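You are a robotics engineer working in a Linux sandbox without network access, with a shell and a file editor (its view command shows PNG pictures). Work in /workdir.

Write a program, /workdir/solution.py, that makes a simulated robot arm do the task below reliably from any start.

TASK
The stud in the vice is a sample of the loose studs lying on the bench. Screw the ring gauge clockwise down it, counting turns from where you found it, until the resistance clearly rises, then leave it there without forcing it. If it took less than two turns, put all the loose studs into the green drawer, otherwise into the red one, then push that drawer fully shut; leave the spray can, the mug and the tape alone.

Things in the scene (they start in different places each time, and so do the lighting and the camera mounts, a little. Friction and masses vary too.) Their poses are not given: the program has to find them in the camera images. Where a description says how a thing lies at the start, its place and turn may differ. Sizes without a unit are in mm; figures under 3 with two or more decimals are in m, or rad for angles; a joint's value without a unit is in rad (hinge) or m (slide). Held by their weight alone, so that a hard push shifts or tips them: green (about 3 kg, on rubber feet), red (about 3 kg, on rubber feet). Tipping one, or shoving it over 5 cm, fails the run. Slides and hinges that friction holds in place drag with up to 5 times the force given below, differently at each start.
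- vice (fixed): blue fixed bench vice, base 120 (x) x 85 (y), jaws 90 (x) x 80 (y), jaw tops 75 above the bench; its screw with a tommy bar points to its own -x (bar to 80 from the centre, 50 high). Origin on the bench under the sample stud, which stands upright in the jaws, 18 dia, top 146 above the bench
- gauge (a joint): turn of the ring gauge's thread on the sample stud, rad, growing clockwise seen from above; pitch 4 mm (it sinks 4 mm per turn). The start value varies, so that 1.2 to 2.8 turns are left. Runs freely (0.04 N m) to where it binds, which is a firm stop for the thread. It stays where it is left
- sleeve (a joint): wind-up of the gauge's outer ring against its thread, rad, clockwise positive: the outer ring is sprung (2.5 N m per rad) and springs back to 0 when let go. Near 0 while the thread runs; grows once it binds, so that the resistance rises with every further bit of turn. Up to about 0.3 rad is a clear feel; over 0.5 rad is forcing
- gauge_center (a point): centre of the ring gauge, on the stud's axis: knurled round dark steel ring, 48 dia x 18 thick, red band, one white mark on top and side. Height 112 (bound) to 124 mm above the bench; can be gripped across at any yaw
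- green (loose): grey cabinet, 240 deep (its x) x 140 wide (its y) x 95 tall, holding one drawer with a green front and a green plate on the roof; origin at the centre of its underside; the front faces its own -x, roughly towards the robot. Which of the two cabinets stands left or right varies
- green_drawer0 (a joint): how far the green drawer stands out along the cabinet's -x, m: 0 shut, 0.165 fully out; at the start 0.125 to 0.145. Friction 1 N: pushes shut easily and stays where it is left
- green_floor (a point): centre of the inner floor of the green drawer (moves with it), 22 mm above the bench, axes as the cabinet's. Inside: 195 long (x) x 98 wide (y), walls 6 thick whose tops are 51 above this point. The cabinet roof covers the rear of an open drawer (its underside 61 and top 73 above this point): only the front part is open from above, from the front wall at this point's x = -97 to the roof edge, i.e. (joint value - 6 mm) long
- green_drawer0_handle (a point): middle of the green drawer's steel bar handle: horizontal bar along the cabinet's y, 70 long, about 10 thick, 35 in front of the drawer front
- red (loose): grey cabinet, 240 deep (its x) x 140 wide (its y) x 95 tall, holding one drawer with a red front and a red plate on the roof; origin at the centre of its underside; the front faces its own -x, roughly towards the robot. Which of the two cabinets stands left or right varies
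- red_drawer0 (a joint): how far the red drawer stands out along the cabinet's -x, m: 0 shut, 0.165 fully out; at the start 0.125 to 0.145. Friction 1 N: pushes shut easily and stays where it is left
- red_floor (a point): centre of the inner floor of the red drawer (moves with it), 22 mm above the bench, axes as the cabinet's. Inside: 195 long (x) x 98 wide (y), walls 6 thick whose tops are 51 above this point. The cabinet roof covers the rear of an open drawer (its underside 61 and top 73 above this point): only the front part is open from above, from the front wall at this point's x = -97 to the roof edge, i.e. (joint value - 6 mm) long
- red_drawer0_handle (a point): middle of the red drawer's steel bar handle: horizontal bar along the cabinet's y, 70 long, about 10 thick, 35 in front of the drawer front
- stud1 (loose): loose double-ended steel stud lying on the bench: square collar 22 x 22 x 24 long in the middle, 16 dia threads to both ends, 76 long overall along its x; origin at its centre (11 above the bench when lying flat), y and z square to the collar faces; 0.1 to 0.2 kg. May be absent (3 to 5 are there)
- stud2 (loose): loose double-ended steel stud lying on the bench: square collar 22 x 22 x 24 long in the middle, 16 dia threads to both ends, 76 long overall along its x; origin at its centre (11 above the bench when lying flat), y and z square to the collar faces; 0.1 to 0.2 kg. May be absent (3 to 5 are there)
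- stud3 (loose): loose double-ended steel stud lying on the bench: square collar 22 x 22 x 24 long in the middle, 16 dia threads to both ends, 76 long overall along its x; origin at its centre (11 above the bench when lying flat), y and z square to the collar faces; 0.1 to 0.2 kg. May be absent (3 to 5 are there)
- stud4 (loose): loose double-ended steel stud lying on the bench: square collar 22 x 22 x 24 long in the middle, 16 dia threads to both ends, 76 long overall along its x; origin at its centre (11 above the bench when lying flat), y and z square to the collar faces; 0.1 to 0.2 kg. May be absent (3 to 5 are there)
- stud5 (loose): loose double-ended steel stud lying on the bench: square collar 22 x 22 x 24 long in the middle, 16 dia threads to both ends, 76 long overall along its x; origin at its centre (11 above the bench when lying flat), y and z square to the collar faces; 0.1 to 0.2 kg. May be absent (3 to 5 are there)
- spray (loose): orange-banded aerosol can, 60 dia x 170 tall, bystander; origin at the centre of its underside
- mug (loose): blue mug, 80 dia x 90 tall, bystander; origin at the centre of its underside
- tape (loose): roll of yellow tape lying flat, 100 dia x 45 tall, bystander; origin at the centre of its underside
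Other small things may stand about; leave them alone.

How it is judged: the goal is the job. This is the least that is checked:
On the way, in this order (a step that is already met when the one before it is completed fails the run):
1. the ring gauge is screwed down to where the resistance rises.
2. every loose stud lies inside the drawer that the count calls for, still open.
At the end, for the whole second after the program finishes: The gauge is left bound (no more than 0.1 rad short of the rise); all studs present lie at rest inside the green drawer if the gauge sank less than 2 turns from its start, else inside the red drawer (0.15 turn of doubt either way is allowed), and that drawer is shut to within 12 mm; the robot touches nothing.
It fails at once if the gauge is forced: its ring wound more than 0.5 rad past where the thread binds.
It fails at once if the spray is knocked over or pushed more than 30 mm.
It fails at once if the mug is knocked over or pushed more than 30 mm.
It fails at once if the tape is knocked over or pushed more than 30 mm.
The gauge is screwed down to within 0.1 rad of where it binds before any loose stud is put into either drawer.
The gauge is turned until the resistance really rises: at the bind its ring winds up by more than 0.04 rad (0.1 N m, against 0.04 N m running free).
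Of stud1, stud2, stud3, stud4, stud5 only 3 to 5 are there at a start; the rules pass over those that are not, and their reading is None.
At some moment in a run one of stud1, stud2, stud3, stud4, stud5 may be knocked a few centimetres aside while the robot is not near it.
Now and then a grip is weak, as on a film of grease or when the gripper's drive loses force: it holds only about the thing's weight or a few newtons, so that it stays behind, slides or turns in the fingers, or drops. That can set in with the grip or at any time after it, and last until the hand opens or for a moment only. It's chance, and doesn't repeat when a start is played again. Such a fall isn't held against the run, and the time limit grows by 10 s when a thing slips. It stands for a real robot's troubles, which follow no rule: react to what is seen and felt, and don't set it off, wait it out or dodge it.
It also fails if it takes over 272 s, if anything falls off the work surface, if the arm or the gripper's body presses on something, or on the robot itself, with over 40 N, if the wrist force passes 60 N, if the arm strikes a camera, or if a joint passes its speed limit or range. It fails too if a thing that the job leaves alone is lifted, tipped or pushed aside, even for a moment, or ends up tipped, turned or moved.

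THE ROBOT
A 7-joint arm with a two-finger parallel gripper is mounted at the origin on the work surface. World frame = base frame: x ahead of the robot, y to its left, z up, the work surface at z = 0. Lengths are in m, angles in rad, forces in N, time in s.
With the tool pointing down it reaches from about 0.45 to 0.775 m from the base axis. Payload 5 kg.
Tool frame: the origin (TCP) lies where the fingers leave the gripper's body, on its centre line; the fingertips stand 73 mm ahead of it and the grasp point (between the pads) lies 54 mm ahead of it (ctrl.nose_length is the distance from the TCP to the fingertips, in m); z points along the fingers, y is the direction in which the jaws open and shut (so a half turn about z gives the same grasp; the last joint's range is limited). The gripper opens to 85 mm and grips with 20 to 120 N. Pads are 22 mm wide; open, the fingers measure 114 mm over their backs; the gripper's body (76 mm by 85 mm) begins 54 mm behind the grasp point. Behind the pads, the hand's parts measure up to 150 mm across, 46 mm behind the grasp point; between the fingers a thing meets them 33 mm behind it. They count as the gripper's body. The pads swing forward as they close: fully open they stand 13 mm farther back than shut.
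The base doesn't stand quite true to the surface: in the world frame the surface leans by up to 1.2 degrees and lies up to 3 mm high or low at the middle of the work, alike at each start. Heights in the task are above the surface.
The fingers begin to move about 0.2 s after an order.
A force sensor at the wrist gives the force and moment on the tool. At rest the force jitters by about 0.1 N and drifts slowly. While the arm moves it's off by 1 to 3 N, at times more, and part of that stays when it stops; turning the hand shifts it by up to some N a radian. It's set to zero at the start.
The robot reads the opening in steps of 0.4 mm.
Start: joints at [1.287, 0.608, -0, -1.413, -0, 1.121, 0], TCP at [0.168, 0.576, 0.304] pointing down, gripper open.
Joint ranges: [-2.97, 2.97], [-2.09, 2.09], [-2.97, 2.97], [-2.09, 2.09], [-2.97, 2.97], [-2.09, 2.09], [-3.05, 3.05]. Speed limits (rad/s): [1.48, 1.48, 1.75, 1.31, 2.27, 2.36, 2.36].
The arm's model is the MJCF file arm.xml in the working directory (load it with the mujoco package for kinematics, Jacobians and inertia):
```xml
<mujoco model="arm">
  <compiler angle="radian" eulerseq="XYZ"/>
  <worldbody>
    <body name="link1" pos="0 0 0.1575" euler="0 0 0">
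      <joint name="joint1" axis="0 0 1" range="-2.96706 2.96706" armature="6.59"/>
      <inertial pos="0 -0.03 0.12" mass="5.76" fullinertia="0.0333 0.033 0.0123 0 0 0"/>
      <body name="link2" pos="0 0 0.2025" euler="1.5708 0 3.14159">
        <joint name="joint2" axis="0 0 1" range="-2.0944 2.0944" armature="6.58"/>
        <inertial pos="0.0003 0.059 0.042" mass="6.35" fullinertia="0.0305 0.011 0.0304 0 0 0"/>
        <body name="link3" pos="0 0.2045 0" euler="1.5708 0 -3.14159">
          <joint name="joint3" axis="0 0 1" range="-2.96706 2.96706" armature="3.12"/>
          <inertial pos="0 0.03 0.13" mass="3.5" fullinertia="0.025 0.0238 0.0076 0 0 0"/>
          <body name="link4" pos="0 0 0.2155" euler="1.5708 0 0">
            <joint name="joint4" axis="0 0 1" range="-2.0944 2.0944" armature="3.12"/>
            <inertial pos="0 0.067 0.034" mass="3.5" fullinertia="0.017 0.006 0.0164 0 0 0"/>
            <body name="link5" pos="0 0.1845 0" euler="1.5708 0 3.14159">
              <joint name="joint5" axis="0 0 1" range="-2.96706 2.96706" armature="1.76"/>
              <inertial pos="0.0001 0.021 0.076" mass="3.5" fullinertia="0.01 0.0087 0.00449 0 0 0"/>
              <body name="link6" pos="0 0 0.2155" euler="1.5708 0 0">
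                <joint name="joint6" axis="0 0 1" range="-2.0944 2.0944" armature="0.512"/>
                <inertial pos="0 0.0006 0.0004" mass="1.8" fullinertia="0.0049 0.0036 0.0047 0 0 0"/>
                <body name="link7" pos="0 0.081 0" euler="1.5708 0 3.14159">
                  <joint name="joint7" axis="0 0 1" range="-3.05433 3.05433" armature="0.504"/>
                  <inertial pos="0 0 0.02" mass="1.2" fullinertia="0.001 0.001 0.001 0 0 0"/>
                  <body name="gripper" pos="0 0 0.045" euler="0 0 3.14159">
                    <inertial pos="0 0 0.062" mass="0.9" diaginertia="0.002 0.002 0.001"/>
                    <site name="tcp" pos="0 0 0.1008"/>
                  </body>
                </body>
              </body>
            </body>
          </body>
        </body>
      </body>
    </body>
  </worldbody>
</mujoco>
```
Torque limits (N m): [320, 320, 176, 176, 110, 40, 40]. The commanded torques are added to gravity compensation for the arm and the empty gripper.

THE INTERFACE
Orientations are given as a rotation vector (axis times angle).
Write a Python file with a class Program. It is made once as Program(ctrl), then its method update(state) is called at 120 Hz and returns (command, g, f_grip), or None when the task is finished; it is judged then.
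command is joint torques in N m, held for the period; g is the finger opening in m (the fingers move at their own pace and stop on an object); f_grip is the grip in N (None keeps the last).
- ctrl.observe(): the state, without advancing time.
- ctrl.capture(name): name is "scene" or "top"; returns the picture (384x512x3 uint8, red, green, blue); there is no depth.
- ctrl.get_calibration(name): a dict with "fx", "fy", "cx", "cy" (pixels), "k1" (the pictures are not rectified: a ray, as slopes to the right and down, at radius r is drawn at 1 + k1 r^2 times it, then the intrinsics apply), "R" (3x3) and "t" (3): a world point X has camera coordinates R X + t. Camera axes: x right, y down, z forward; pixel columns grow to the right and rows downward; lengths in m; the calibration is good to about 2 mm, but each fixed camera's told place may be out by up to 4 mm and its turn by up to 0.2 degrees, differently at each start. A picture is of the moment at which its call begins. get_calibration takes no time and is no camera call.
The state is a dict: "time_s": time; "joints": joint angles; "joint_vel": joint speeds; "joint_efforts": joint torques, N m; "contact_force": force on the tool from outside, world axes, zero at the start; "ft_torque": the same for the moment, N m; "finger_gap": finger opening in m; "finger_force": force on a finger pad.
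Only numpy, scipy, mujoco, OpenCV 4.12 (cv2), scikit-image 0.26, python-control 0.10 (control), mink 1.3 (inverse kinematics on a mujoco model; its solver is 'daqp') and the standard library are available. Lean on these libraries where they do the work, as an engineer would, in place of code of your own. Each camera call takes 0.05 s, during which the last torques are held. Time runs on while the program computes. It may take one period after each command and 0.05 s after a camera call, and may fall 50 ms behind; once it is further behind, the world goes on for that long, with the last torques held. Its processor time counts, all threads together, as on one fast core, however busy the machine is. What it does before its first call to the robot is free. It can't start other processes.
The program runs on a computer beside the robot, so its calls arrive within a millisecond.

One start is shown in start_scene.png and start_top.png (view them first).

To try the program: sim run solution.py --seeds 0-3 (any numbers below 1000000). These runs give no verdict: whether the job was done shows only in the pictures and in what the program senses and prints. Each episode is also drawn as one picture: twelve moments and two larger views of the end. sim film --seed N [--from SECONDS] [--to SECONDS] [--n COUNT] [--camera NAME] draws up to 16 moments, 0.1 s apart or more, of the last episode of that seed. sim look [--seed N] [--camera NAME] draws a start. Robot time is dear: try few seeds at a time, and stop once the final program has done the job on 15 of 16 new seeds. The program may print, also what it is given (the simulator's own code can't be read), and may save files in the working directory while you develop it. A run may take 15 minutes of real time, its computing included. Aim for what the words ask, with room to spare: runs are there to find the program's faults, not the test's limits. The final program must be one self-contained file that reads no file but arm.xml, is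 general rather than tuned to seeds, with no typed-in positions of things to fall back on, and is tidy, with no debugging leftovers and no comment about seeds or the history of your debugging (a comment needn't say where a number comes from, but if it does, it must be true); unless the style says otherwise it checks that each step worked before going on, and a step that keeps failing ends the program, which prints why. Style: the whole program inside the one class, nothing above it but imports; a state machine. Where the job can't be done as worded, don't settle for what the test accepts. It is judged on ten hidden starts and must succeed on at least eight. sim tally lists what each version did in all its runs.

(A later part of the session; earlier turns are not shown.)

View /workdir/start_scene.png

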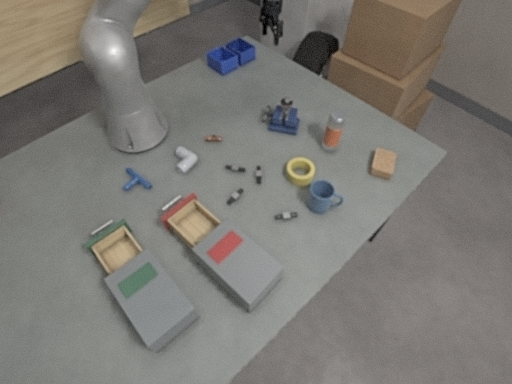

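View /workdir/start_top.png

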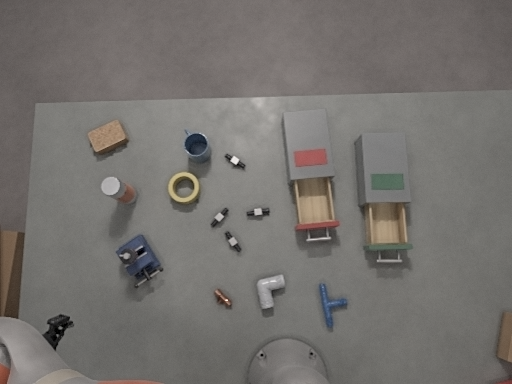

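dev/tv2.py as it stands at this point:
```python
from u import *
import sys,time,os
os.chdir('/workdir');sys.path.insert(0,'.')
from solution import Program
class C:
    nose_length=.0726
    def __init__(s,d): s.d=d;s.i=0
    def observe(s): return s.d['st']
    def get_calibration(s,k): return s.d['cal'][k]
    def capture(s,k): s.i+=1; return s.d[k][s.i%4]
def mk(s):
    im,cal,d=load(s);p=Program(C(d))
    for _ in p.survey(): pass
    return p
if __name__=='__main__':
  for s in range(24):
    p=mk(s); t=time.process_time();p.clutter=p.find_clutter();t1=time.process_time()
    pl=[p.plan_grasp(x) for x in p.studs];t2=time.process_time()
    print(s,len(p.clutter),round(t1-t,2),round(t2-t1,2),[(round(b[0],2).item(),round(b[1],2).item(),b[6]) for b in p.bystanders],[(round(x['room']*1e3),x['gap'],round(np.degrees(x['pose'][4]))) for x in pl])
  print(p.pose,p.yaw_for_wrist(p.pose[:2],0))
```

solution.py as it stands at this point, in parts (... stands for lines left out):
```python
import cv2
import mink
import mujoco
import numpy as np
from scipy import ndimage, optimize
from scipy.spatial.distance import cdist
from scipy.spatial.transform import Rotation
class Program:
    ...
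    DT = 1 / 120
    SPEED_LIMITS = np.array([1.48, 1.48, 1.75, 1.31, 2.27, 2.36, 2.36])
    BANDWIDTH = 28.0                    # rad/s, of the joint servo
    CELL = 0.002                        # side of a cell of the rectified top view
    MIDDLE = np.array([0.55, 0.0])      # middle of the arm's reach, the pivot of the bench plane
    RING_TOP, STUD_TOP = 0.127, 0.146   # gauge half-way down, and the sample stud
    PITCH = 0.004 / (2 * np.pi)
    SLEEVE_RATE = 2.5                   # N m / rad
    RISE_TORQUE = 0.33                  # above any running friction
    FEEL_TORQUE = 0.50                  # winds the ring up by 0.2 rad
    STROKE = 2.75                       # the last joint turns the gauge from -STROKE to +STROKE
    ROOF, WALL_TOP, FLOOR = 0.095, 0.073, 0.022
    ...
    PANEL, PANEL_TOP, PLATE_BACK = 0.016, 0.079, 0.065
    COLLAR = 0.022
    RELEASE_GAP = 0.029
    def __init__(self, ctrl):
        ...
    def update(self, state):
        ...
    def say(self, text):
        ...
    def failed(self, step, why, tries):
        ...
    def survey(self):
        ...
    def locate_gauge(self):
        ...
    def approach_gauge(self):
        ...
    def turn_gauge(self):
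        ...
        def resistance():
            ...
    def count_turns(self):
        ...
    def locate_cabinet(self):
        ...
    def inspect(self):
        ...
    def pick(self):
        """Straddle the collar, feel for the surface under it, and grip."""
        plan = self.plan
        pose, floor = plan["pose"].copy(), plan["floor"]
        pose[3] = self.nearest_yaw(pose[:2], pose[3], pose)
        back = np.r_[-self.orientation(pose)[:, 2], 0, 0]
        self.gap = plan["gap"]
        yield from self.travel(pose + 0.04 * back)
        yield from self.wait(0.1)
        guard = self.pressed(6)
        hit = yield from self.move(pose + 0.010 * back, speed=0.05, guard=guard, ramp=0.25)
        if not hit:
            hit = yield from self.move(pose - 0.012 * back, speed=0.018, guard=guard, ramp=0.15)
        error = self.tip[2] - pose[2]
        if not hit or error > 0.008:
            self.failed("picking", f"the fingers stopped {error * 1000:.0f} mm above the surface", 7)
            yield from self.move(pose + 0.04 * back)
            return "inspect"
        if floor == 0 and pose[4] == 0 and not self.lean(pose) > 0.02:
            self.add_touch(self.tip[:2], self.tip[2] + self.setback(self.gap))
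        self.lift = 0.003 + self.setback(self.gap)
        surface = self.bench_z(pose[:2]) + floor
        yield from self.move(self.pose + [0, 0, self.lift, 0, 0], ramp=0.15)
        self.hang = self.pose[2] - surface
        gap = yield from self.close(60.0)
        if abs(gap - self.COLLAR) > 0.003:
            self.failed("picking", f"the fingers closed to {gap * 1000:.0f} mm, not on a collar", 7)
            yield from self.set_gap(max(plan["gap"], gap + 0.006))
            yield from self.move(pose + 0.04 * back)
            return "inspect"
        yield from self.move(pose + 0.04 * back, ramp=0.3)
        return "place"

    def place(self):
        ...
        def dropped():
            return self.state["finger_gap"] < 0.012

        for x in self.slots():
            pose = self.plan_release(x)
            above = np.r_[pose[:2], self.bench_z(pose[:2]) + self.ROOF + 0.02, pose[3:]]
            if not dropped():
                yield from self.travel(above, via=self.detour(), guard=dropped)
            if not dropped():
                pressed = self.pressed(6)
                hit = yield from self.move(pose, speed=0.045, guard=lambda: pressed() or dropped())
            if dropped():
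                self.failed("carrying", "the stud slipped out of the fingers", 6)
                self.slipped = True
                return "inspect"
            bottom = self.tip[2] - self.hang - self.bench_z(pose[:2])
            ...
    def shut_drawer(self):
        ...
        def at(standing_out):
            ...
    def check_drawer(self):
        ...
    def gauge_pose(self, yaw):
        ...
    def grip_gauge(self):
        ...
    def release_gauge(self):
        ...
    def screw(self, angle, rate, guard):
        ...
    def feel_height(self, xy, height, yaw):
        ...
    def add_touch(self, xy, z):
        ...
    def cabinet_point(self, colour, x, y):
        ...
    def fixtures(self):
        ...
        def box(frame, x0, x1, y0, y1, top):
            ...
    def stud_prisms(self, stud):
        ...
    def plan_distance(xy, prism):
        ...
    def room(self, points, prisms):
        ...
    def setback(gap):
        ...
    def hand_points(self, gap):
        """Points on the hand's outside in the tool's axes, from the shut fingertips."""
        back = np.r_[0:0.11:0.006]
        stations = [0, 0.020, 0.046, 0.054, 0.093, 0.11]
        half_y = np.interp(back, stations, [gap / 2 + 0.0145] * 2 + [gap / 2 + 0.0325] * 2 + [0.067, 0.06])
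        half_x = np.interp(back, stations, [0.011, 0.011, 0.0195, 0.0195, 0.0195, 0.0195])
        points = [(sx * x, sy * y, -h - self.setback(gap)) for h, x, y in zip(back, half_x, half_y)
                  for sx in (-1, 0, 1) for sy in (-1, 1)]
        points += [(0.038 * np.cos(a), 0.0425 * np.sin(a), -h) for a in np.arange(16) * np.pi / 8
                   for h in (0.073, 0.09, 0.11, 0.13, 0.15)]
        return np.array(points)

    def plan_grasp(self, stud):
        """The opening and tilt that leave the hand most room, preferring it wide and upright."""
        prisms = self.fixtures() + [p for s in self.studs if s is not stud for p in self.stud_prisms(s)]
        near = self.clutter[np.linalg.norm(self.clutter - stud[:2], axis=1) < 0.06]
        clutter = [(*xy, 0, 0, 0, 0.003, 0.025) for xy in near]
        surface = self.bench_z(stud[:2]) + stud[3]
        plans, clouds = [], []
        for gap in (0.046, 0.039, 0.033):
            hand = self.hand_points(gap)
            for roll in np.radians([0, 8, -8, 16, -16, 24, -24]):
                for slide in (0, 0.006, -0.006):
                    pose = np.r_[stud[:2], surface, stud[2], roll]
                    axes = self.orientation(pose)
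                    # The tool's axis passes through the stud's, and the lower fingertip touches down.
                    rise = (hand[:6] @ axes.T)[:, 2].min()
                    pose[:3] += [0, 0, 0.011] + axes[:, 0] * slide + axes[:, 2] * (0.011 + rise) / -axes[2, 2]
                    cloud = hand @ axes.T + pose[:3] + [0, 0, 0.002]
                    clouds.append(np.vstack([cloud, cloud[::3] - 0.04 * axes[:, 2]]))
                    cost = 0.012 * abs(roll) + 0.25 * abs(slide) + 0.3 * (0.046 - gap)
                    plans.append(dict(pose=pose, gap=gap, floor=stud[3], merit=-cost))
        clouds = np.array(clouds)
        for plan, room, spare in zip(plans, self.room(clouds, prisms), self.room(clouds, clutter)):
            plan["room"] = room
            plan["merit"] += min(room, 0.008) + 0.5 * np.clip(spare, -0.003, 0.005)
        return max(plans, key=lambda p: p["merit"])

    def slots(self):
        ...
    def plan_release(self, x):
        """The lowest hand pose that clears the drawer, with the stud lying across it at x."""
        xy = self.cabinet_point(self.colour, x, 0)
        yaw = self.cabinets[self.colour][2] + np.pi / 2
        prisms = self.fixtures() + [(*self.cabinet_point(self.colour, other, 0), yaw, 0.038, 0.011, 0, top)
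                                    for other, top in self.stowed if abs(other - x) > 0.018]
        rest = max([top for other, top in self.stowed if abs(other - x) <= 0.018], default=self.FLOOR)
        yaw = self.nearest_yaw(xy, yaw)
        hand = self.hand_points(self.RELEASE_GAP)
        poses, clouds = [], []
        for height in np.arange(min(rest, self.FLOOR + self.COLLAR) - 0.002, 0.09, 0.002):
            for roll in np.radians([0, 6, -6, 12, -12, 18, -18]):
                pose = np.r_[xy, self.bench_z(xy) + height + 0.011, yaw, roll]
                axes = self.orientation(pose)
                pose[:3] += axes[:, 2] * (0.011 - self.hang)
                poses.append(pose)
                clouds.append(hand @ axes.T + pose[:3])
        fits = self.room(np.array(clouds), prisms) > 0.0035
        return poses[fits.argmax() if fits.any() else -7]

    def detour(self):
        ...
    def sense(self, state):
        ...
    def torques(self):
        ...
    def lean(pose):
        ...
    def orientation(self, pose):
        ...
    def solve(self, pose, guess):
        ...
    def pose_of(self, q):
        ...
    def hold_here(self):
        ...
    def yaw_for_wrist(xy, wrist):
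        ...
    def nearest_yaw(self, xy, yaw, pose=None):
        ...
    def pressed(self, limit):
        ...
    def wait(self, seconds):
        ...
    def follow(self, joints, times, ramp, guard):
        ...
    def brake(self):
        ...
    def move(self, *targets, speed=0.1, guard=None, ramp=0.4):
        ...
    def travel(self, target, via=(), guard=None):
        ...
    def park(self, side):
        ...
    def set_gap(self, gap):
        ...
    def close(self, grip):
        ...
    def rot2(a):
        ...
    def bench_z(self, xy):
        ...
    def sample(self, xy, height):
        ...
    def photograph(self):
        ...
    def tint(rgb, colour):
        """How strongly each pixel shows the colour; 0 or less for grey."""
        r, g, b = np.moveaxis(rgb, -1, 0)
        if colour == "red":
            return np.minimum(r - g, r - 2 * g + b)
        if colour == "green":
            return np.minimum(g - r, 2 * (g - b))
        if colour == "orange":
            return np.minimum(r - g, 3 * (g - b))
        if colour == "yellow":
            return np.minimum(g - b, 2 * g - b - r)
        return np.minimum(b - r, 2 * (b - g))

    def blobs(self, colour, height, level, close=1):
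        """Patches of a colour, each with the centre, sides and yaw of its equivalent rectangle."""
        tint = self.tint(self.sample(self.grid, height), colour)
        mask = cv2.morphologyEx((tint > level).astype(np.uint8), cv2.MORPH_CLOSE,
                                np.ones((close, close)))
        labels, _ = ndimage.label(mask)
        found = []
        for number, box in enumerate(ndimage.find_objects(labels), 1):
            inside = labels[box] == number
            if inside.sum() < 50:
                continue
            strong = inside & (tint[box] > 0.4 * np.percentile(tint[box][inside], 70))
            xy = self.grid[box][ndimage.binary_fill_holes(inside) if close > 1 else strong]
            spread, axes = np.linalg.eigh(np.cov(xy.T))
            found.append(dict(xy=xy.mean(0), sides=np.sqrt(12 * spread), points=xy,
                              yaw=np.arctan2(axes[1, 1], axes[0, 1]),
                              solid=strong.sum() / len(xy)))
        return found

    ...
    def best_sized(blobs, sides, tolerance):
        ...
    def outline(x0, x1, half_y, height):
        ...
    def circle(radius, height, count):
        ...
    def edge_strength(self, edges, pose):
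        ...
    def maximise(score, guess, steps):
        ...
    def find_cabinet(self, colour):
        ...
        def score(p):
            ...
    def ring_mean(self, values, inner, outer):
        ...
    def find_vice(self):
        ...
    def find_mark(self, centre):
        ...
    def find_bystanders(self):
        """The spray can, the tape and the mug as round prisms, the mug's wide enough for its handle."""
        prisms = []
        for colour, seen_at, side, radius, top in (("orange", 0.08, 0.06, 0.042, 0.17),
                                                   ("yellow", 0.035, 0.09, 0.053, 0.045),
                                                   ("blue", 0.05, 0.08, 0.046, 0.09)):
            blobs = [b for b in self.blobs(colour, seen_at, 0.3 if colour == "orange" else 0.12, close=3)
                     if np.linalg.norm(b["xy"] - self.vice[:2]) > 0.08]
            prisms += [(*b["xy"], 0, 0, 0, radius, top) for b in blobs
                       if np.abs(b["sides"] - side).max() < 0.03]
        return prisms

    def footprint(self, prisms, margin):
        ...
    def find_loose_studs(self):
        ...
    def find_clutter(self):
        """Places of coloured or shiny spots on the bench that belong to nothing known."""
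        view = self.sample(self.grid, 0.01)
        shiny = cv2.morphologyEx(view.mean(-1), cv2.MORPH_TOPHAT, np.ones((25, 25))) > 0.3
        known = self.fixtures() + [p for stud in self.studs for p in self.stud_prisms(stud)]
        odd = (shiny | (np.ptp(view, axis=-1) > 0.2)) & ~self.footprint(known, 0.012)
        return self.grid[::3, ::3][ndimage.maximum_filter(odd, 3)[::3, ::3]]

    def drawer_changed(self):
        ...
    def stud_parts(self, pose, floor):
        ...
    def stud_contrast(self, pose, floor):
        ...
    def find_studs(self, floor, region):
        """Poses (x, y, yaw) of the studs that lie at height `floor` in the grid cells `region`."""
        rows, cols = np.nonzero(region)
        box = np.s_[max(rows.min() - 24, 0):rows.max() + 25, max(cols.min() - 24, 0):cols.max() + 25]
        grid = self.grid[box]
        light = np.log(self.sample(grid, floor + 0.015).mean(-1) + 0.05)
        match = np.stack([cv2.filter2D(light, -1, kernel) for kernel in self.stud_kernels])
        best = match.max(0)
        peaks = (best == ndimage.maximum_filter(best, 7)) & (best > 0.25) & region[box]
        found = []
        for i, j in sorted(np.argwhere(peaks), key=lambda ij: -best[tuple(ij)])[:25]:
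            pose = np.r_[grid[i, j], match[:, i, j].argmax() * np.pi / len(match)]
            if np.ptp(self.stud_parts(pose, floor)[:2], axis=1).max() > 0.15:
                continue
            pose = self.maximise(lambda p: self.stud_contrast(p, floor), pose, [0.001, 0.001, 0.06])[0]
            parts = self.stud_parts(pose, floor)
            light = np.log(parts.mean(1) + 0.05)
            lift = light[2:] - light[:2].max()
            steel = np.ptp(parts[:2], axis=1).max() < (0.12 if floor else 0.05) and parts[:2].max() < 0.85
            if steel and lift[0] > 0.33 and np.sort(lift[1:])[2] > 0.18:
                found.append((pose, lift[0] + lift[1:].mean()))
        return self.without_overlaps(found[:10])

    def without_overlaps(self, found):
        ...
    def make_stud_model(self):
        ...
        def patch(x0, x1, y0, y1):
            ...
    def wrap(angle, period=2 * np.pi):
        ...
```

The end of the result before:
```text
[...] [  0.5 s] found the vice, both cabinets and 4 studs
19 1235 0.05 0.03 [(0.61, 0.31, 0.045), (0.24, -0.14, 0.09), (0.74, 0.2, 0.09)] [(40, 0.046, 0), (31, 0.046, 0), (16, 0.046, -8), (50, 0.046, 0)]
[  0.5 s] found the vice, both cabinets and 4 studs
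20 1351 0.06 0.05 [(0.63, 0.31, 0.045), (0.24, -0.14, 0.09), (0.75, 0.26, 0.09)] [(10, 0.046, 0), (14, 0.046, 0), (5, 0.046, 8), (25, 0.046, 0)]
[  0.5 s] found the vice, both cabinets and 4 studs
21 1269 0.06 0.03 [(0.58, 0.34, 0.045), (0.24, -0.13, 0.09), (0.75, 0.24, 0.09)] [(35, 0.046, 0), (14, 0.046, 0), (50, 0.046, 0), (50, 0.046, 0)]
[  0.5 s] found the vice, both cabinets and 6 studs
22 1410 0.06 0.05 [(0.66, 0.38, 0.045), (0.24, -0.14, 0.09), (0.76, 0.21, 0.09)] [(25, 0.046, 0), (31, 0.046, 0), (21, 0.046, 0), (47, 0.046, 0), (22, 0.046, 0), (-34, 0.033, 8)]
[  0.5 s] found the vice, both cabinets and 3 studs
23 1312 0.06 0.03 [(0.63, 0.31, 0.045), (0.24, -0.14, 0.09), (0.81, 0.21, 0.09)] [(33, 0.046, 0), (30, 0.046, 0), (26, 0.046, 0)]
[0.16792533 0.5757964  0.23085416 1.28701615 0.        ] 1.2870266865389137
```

```bash
cd /workdir/dev; cat > t3.py <<'E'
from tv2 import *
T=[]
for s in (22,3,2,7,0,20):
    p=mk(s)
    print([(b['xy'].round(2),b['sides'].round(3)) for b in p.blobs('orange',.08,.3,3)])
    for st in p.studs:
        l=np.log(p.stud_parts(st,0).mean(1)+.05); print(st.round(3),(l-l[:2].max()).round(2))
    v=p.sample(p.grid,.01)*120
    for xy in p.find_clutter():
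        i,j=((xy-[.2,-.62])/.002).round().astype(int); v[i,j]=[255,0,255]
    T.append(v[::-1,::-1])
save('a',T,3)
E
python t3.py
```

View /workdir/pics/a.png

```text
[  0.5 s] found the vice, both cabinets and 6 studs
[]
[0.601 0.078 1.    0.   ] [ 0.   -0.19  0.85  0.46  0.42  0.49  0.31  0.56  0.33]
[0.61  0.265 1.145 0.   ] [ 0.   -0.25  0.85  0.42  0.14  0.56  0.46  0.54  0.29]
[0.336 0.249 1.916 0.   ] [ 0.   -0.06  0.8   0.26  0.26  0.51  0.3   0.61  0.56]
[0.518 0.156 2.391 0.   ] [-0.13  0.    0.7   0.38  0.44  0.25  0.29  0.51  0.52]
[ 0.51  -0.025  2.635  0.   ] [-0.14  0.    0.71  0.12  0.4   0.33  0.19  0.39  0.45]
[ 0.606 -0.254  2.772  0.   ] [ 0.   -0.06  0.4  -0.07  0.67  0.58  0.37  0.46  0.02]
[  0.5 s] found the vice, both cabinets and 5 studs
[]
[0.594 0.14  1.493 0.   ] [ 0.   -0.2   0.85  0.67  0.69  0.71  0.32  0.76  0.61]
[0.411 0.136 0.024 0.   ] [-0.2   0.    0.78  0.37  0.45  0.59  0.63  0.52  0.76]
[ 0.55  -0.03   0.645  0.   ] [ 0.   -0.1   0.76  0.66  0.56  0.69  0.65  0.73  0.39]
[0.491 0.068 2.051 0.   ] [ 0.   -0.04  0.81  0.37  0.68  0.69  0.35  0.74  0.75]
[ 0.706 -0.028  0.791  0.   ] [ 0.   -0.13  0.7   0.67  0.6   0.69  0.6   0.71  0.4 ]
[  0.5 s] found the vice, both cabinets and 4 studs
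[]
[0.528 0.051 1.304 0.   ] [ 0.   -0.07  0.77  0.64  0.62  0.64  0.63  0.72  0.55]
[0.661 0.033 1.246 0.   ] [ 0.   -0.05  0.72  0.6   0.59  0.62  0.53  0.7   0.33]
[0.539 0.208 0.346 0.   ] [-0.02  0.    0.76  0.54  0.32  0.42  0.51  0.64  0.49]
[0.449 0.063 2.917 0.   ] [-0.06  0.    0.5   0.47  0.38  0.4   0.48  0.52  0.56]
[  0.5 s] found the vice, both cabinets and 5 studs
[]
[ 0.654 -0.003  0.058  0.   ] [ 0.   -0.25  0.83  0.6   0.49  0.61  0.52  0.68  0.37]
[0.642 0.068 0.601 0.   ] [ 0.   -0.15  0.93  0.62  0.57  0.63  0.42  0.7   0.47]
[0.386 0.258 2.52  0.   ] [-0.09  0.    0.95  0.37  0.56  0.4   0.64  0.49  0.82]
[0.456 0.081 1.601 0.   ] [ 0.   -0.22  0.63  0.34  0.24  0.51  0.49  0.6   0.59]
[0.492 0.157 2.178 0.   ] [ 0.   -0.01  0.79  0.27  0.61  0.54  0.42  0.65  0.71]
[  0.5 s] found the vice, both cabinets and 4 studs
[]
[0.668 0.061 0.018 0.   ] [ 0.   -0.06  0.74  0.62  0.4   0.37  0.6   0.67  0.67]
[0.44  0.099 2.582 0.   ] [ 0.   -0.02  0.78  0.47  0.66  0.57  0.46  0.58  0.65]
[0.415 0.228 1.1   0.   ] [ 0.   -0.13  0.76  0.41  0.34  0.44  0.33  0.61  0.39]
[0.583 0.14  0.741 0.   ] [ 0.   -0.14  0.51  0.39  0.15  0.27  0.39  0.44  0.37]
[  0.5 s] found the vice, both cabinets and 4 studs
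[(array([0.64, 0.46]), array([0.019, 0.033]))]
[ 0.546 -0.005  2.983  0.   ] [ 0.   -0.02  0.89  0.57  0.52  0.61  0.62  0.68  0.64]
[0.502 0.058 0.753 0.   ] [-0.07  0.    0.82  0.54  0.61  0.59  0.58  0.48  0.65]
[ 0.503 -0.057  2.819  0.   ] [-0.    0.    0.88  0.47  0.49  0.54  0.45  0.67  0.58]
[0.563 0.154 2.598 0.   ] [-0.01  0.    0.75  0.51  0.32  0.42  0.46  0.58  0.54]
```

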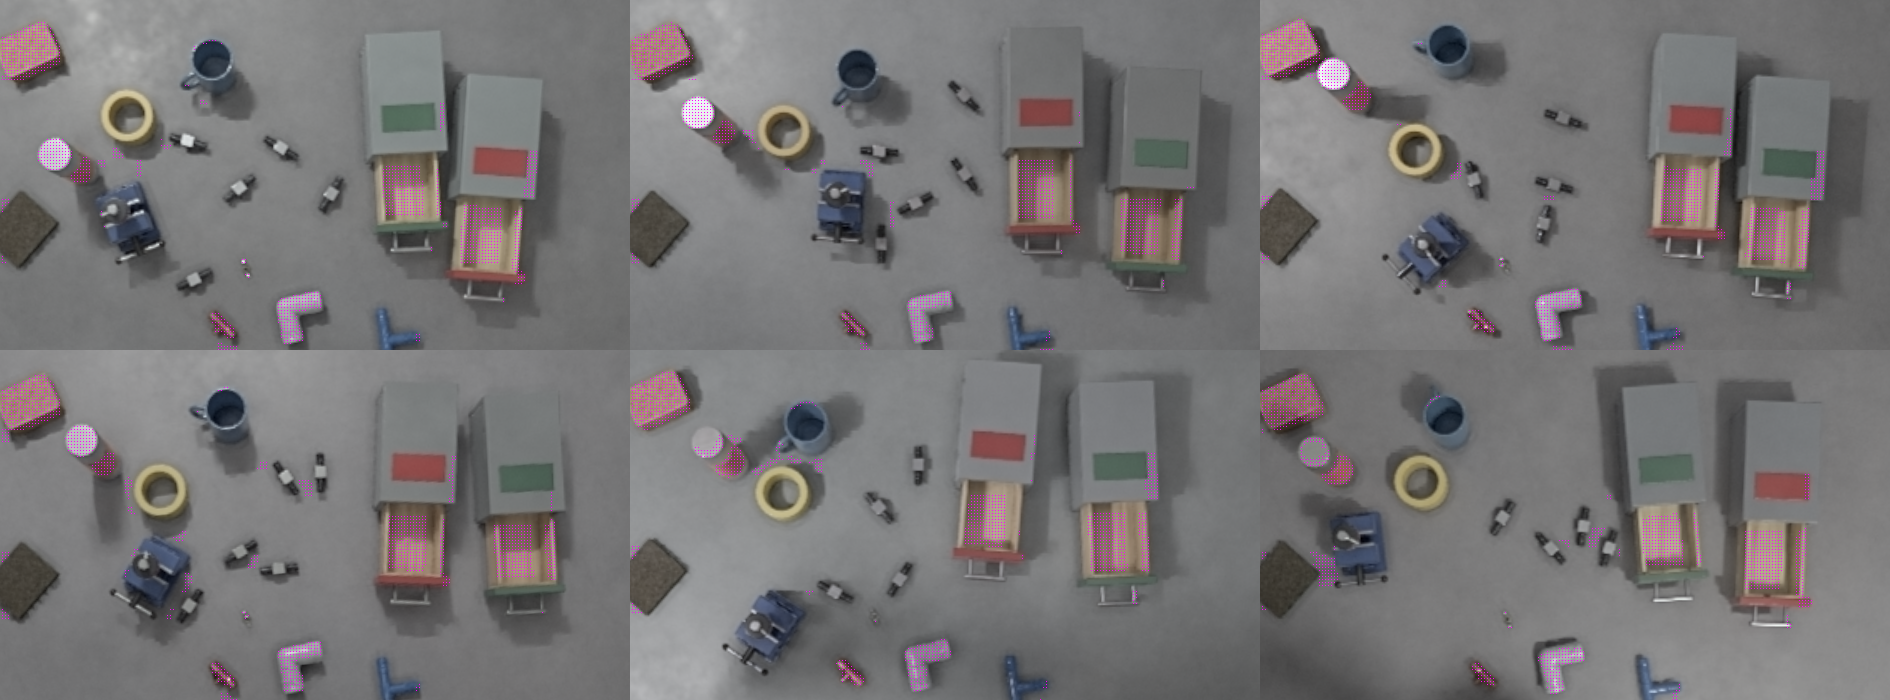

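```bash
cd /workdir; cat > dev/ed.py <<'E'
def edit(*pairs):
    s=open('/workdir/solution.py').read()
    for a,b in pairs:
        assert s.count(a)==1,(s.count(a),a)
        s=s.replace(a,b)
    open('/workdir/solution.py','w').write(s)
E
cd dev; python - <<'E'
from ed import edit
edit(('np.minimum(r - g, 3 * (g - b))','np.minimum(r - g, 5 * (g - b))'),
('''(("orange", 0.08, 0.06, 0.042, 0.17)''','''(("orange", 0.08, 0.05, 0.050, 0.17)'''),
('''0.3 if colour == "orange" else 0.12, close=3)
                     if np.linalg.norm(b["xy"] - self.vice[:2]) > 0.08]''','''0.12, close=3)
                     if np.linalg.norm(b["xy"] - self.vice[:2]) > 0.07]'''),
('''            prisms += [(*b["xy"], 0, 0, 0, radius, top) for b in blobs
                       if np.abs(b["sides"] - side).max() < 0.03]''','''            blobs = [b for b in blobs if np.abs(b["sides"] - side).max() < 0.03 and np.hypot(*b["xy"]) > 0.35]
            if blobs:
                prisms.append((*max(blobs, key=lambda b: b["strength"])["xy"], 0, 0, 0, radius, top))'''),
('''sides=np.sqrt(12 * spread), points=xy,''','''sides=np.sqrt(12 * spread),'''),
('solid=strong.sum() / len(xy)','strength=tint[box][strong].mean()'),
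('''lift[0] > 0.33 and np.sort(lift[1:])[2] > 0.18:''','''lift[0] > 0.33 and ground[2] > 0.18 and lift[0] + ground[1] > 0.55:'''),
('''            steel = np.ptp''','''            ground = np.sort(lift[1:])
            steel = np.ptp'''),
('''        shiny = cv2.morphologyEx(view.mean(-1), cv2.MORPH_TOPHAT, np.ones((25, 25))) > 0.3
''','''        light = np.clip(100 * view.mean(-1), 0, 255).astype(np.uint8)
        shiny = light > 1.3 * np.maximum(cv2.medianBlur(light, 51), 90)
'''),
('''                  for sx in (-1, 0, 1) for sy in (-1, 1)]
''','''                  for sx in (-1, -0.5, 0, 0.5, 1) for sy in (-1, 1)]
'''),
('hand[:6] @','hand[:10] @'),
('for slide in (0, 0.006, -0.006)','for slide in (0, 0.007, -0.007)'),
('''min(room, 0.008) + 0.5''','''min(room, 0.008) + 3 * min(room, 0.003) + 0.5'''),
('floor=stud[3], merit','stud=stud, merit'),
('''plan["pose"].copy(), plan["floor"]''','''plan["pose"].copy(), plan["stud"][3]'''),
('''        self.lift = 0.003 + self.setback(self.gap)
        surface = self.bench_z(pose[:2]) + floor
        yield from self.move(self.pose + [0, 0, self.lift, 0, 0], ramp=0.15)
        self.hang = self.pose[2] - surface
''','''        centre = np.r_[plan["stud"][:2], self.bench_z(pose[:2]) + floor + self.COLLAR / 2]
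        lift = (0.004 if pose[4] == 0 else 0.002) + self.setback(self.gap)
        yield from self.move(np.r_[pose[:2], self.tip[2] + lift, pose[3:]], ramp=0.15)
        self.held = self.axes.T @ (centre - self.tip) * [1, 0, 1]
'''),
('''self.tip[2] - self.hang - self.bench_z(pose[:2])''','''(self.tip + self.axes @ self.held)[2] - self.COLLAR / 2 - self.bench_z(pose[:2])'''),
('''pose[:3] += axes[:, 2] * (0.011 - self.hang)''','''pose[:3] -= axes @ self.held'''),
('''self.bench_z(pose[:2]) + self.ROOF + 0.02,''','''self.bench_z(pose[:2]) + self.ROOF + 0.01,'''),
)
E
python tv2.py | grep -v found
cat > logrun.py <<'E'
import numpy as np,pickle,time
ns={}
exec(open('/workdir/solution.py').read(),ns)
class Program(ns['Program']):
    def __init__(s,c):
        s.L=[];s.P=[];super().__init__(c)
    def photograph(s):
        yield from super().photograph()
        s.P.append(dict(t=s.state['time_s'],im=s.image.astype(np.float16),plane=s.plane.copy(),shift=s.shift.copy()))
    def update(s,st):
        r=super().update(st)
        s.L.append(dict(st,name=s.running.__name__,q_ref=s.q_ref,tip=s.tip,soft=s.soft,g=s.gap,tau=r[0] if r else np.zeros(7),I=s.integral))
        if r is None:
            n='/workdir/data/log_%d.pkl'%time.time_ns()
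            pickle.dump(dict(L={k:np.array([l[k] for l in s.L]) for k in s.L[0]},P=s.P,cal=s.cal,touches=s.touches,cab=s.cabinets,vice=s.vice),open(n,'wb'))
            print(n,'plane',s.plane.round(4),'shift',s.shift.round(4),np.round(s.touches,4).tolist())
        return r
E
cd ..; time sim run dev/logrun.py --seeds 0
```

```text
0 1036 0.06 0.04 [(0.65, 0.42, 0.17), (0.61, 0.33, 0.045), (0.73, 0.28, 0.09)] [(18, 0.046, -8), (50, 0.046, 0), (18, 0.046, 0), (31, 0.046, 0)]
1 1110 0.06 0.04 [(0.59, 0.42, 0.17), (0.72, 0.36, 0.045), (0.77, 0.25, 0.09)] [(35, 0.046, 0), (27, 0.046, 0), (13, 0.046, 0), (32, 0.046, 0), (21, 0.046, 0)]
2 1274 0.07 0.03 [(0.68, 0.43, 0.17), (0.59, 0.32, 0.045), (0.79, 0.26, 0.09)] [(7, 0.039, 0), (50, 0.046, 0), (24, 0.046, 0), (50, 0.046, 0)]
3 1177 0.06 0.05 [(0.62, 0.43, 0.17), (0.63, 0.33, 0.045), (0.74, 0.18, 0.09)] [(9, 0.046, 0), (4, 0.033, 24), (17, 0.046, 0), (43, 0.046, 0), (15, 0.046, 0)]
4 1012 0.06 0.05 [(0.66, 0.42, 0.17), (0.73, 0.27, 0.045), (0.78, 0.16, 0.09)] [(10, 0.046, -8), (46, 0.046, 0), (40, 0.046, 0), (12, 0.046, 0), (50, 0.046, 0)]
5 1175 0.06 0.04 [(0.65, 0.55, 0.17), (0.63, 0.46, 0.045), (0.79, 0.25, 0.09)] [(46, 0.046, 0), (36, 0.046, 0), (13, 0.046, -8), (28, 0.046, 0)]
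6 1039 0.06 0.03 [(0.64, 0.44, 0.17), (0.66, 0.32, 0.045), (0.81, 0.29, 0.09)] [(10, 0.046, 0), (19, 0.046, 0), (10, 0.046, 0), (50, 0.046, 0)]
7 1188 0.07 0.05 [(0.65, 0.41, 0.17), (0.61, 0.31, 0.045), (0.76, 0.19, 0.09)] [(12, 0.046, 0), (15, 0.046, 0), (6, 0.046, -16), (23, 0.046, 0), (7, 0.046, 0)]
8 1107 0.06 0.03 [(0.63, 0.44, 0.17), (0.61, 0.34, 0.045), (0.73, 0.25, 0.09)] [(31, 0.046, 0), (27, 0.046, 0), (32, 0.046, 0)]
9 1154 0.07 0.04 [(0.67, 0.46, 0.17), (0.67, 0.36, 0.045), (0.76, 0.2, 0.09)] [(6, 0.046, 0), (23, 0.046, 0), (23, 0.046, 0), (31, 0.046, 0)]
10 1034 0.06 0.02 [(0.66, 0.39, 0.17), (0.62, 0.28, 0.045), (0.72, 0.18, 0.09)] [(44, 0.046, 0), (24, 0.046, 0), (38, 0.046, 0)]
11 938 0.06 0.03 [(0.58, 0.42, 0.17), (0.61, 0.28, 0.045), (0.75, 0.24, 0.09)] [(32, 0.046, 0), (50, 0.046, 0), (37, 0.046, 0)]
12 1148 0.06 0.03 [(0.6, 0.38, 0.17), (0.58, 0.29, 0.045), (0.78, 0.21, 0.09)] [(50, 0.046, 0), (50, 0.046, 0), (37, 0.046, 0), (17, 0.046, 8)]
13 1141 0.06 0.03 [(0.63, 0.43, 0.17), (0.75, 0.39, 0.045), (0.78, 0.21, 0.09)] [(50, 0.046, 0), (50, 0.046, 0), (25, 0.046, 0), (10, 0.046, -8)]
14 988 0.06 0.05 [(0.65, 0.44, 0.17), (0.62, 0.33, 0.045), (0.79, 0.26, 0.09)] [(25, 0.046, 0), (17, 0.046, 0), (7, 0.046, 0), (15, 0.046, 0), (35, 0.046, 0)]
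15 1093 0.06 0.04 [(0.61, 0.44, 0.17), (0.6, 0.32, 0.045), (0.74, 0.26, 0.09)] [(44, 0.046, 0), (16, 0.046, 0), (20, 0.046, 0), (10, 0.046, 0), (14, 0.046, 8)]
16 1068 0.06 0.03 [(0.65, 0.4, 0.17), (0.62, 0.3, 0.045), (0.78, 0.26, 0.09)] [(28, 0.046, 0), (50, 0.046, 0), (50, 0.046, 0), (6, 0.046, 8)]
17 1044 0.06 0.03 [(0.64, 0.44, 0.17), (0.67, 0.33, 0.045), (0.76, 0.18, 0.09)] [(15, 0.046, 0), (28, 0.046, 0), (50, 0.046, 0), (19, 0.046, 0)]
18 1142 0.06 0.04 [(0.61, 0.42, 0.17), (0.63, 0.33, 0.045), (0.74, 0.22, 0.09)] [(38, 0.046, 0), (45, 0.046, 0), (20, 0.046, 0), (22, 0.046, 0), (8, 0.046, 0)]
19 1173 0.06 0.03 [(0.66, 0.47, 0.17), (0.61, 0.31, 0.045), (0.74, 0.2, 0.09)] [(40, 0.046, 0), (30, 0.046, 0), (16, 0.046, -8), (50, 0.046, 0)]
20 1108 0.06 0.04 [(0.64, 0.46, 0.17), (0.63, 0.31, 0.045), (0.75, 0.26, 0.09)] [(10, 0.046, 0), (13, 0.046, 0), (6, 0.046, 8), (25, 0.046, 0)]
21 1171 0.06 0.03 [(0.67, 0.4, 0.17), (0.58, 0.34, 0.045), (0.75, 0.24, 0.09)] [(35, 0.046, 0), (14, 0.046, 0), (50, 0.046, 0), (50, 0.046, 0)]
22 1277 0.06 0.04 [(0.55, 0.45, 0.17), (0.66, 0.38, 0.045), (0.76, 0.21, 0.09)] [(25, 0.046, 0), (31, 0.046, 0), (21, 0.046, 0), (47, 0.046, 0), (22, 0.046, 0)]
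23 1157 0.06 0.02 [(0.67, 0.4, 0.17), (0.63, 0.31, 0.045), (0.81, 0.21, 0.09)] [(32, 0.046, 0), (30, 0.046, 0), (26, 0.046, 0)]
[0.16792533 0.5757964  0.23085416 1.28701615 0.        ] 1.2870266865389137
seed 0: ran (129.77 s, 2.39 s of it while the program computed)
  peaks (forces smoothed over 0.04 s; joint_speed as a share of its limit): {'wrist_N': 32.27, 'joint_speed': 0.72}
  printed:
    [  0.5 s] found the vice, both cabinets and 4 studs
    [ 19.7 s] wrist 5.47 rad, gauge 5.45 rad, 0.87 turns so far
    [ 33.6 s] wrist 5.47 rad, gauge 5.45 rad, 1.73 turns so far
    [ 47.5 s] wrist 5.47 rad, gauge 5.55 rad, 2.62 turns so far
    [ 53.9 s] the resistance rose to 0.49 N m
    [ 57.5 s] the mark isn't clear: counting this stroke by the wrist alone
    [ 57.5 s] wrist 0.83 rad, gauge 0.83 rad, 2.75 turns so far
    [ 57.5 s] bound after 2.75 turns: the studs go into the red drawer
    [ 73.8 s] stud 1 let go 18 mm above its place
    [ 87.8 s] stud 2 let go 6 mm above its place
    [101.3 s] stud 3 let go 22 mm above its place
    [114.4 s] stud 4 let go 6 mm above its place
    [117.5 s] 4 studs are in the drawer and none is left outside
    [128.4 s] done: the red drawer is shut (seen -2 mm out)
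    /workdir/data/log_1799222361989518260.pkl plane [ 0.002  -0.01    0.0016] shift [-0.004  -0.0016] [[0.3486, 0.355, 0.0046], [0.6589, -0.0834, 0.0009], [0.4362, 0.0969, 0.0034], [0.4116, 0.2257, 0.0038], [0.5187, 0.1498, 0.0025], [0.6636, 0.0598, 0.0007]]
seed 0 drawn, picture: /workdir/pics/film_25_0.png
1 run

real	2m51.368s
user	0m0.027s
sys	0m0.008s
```

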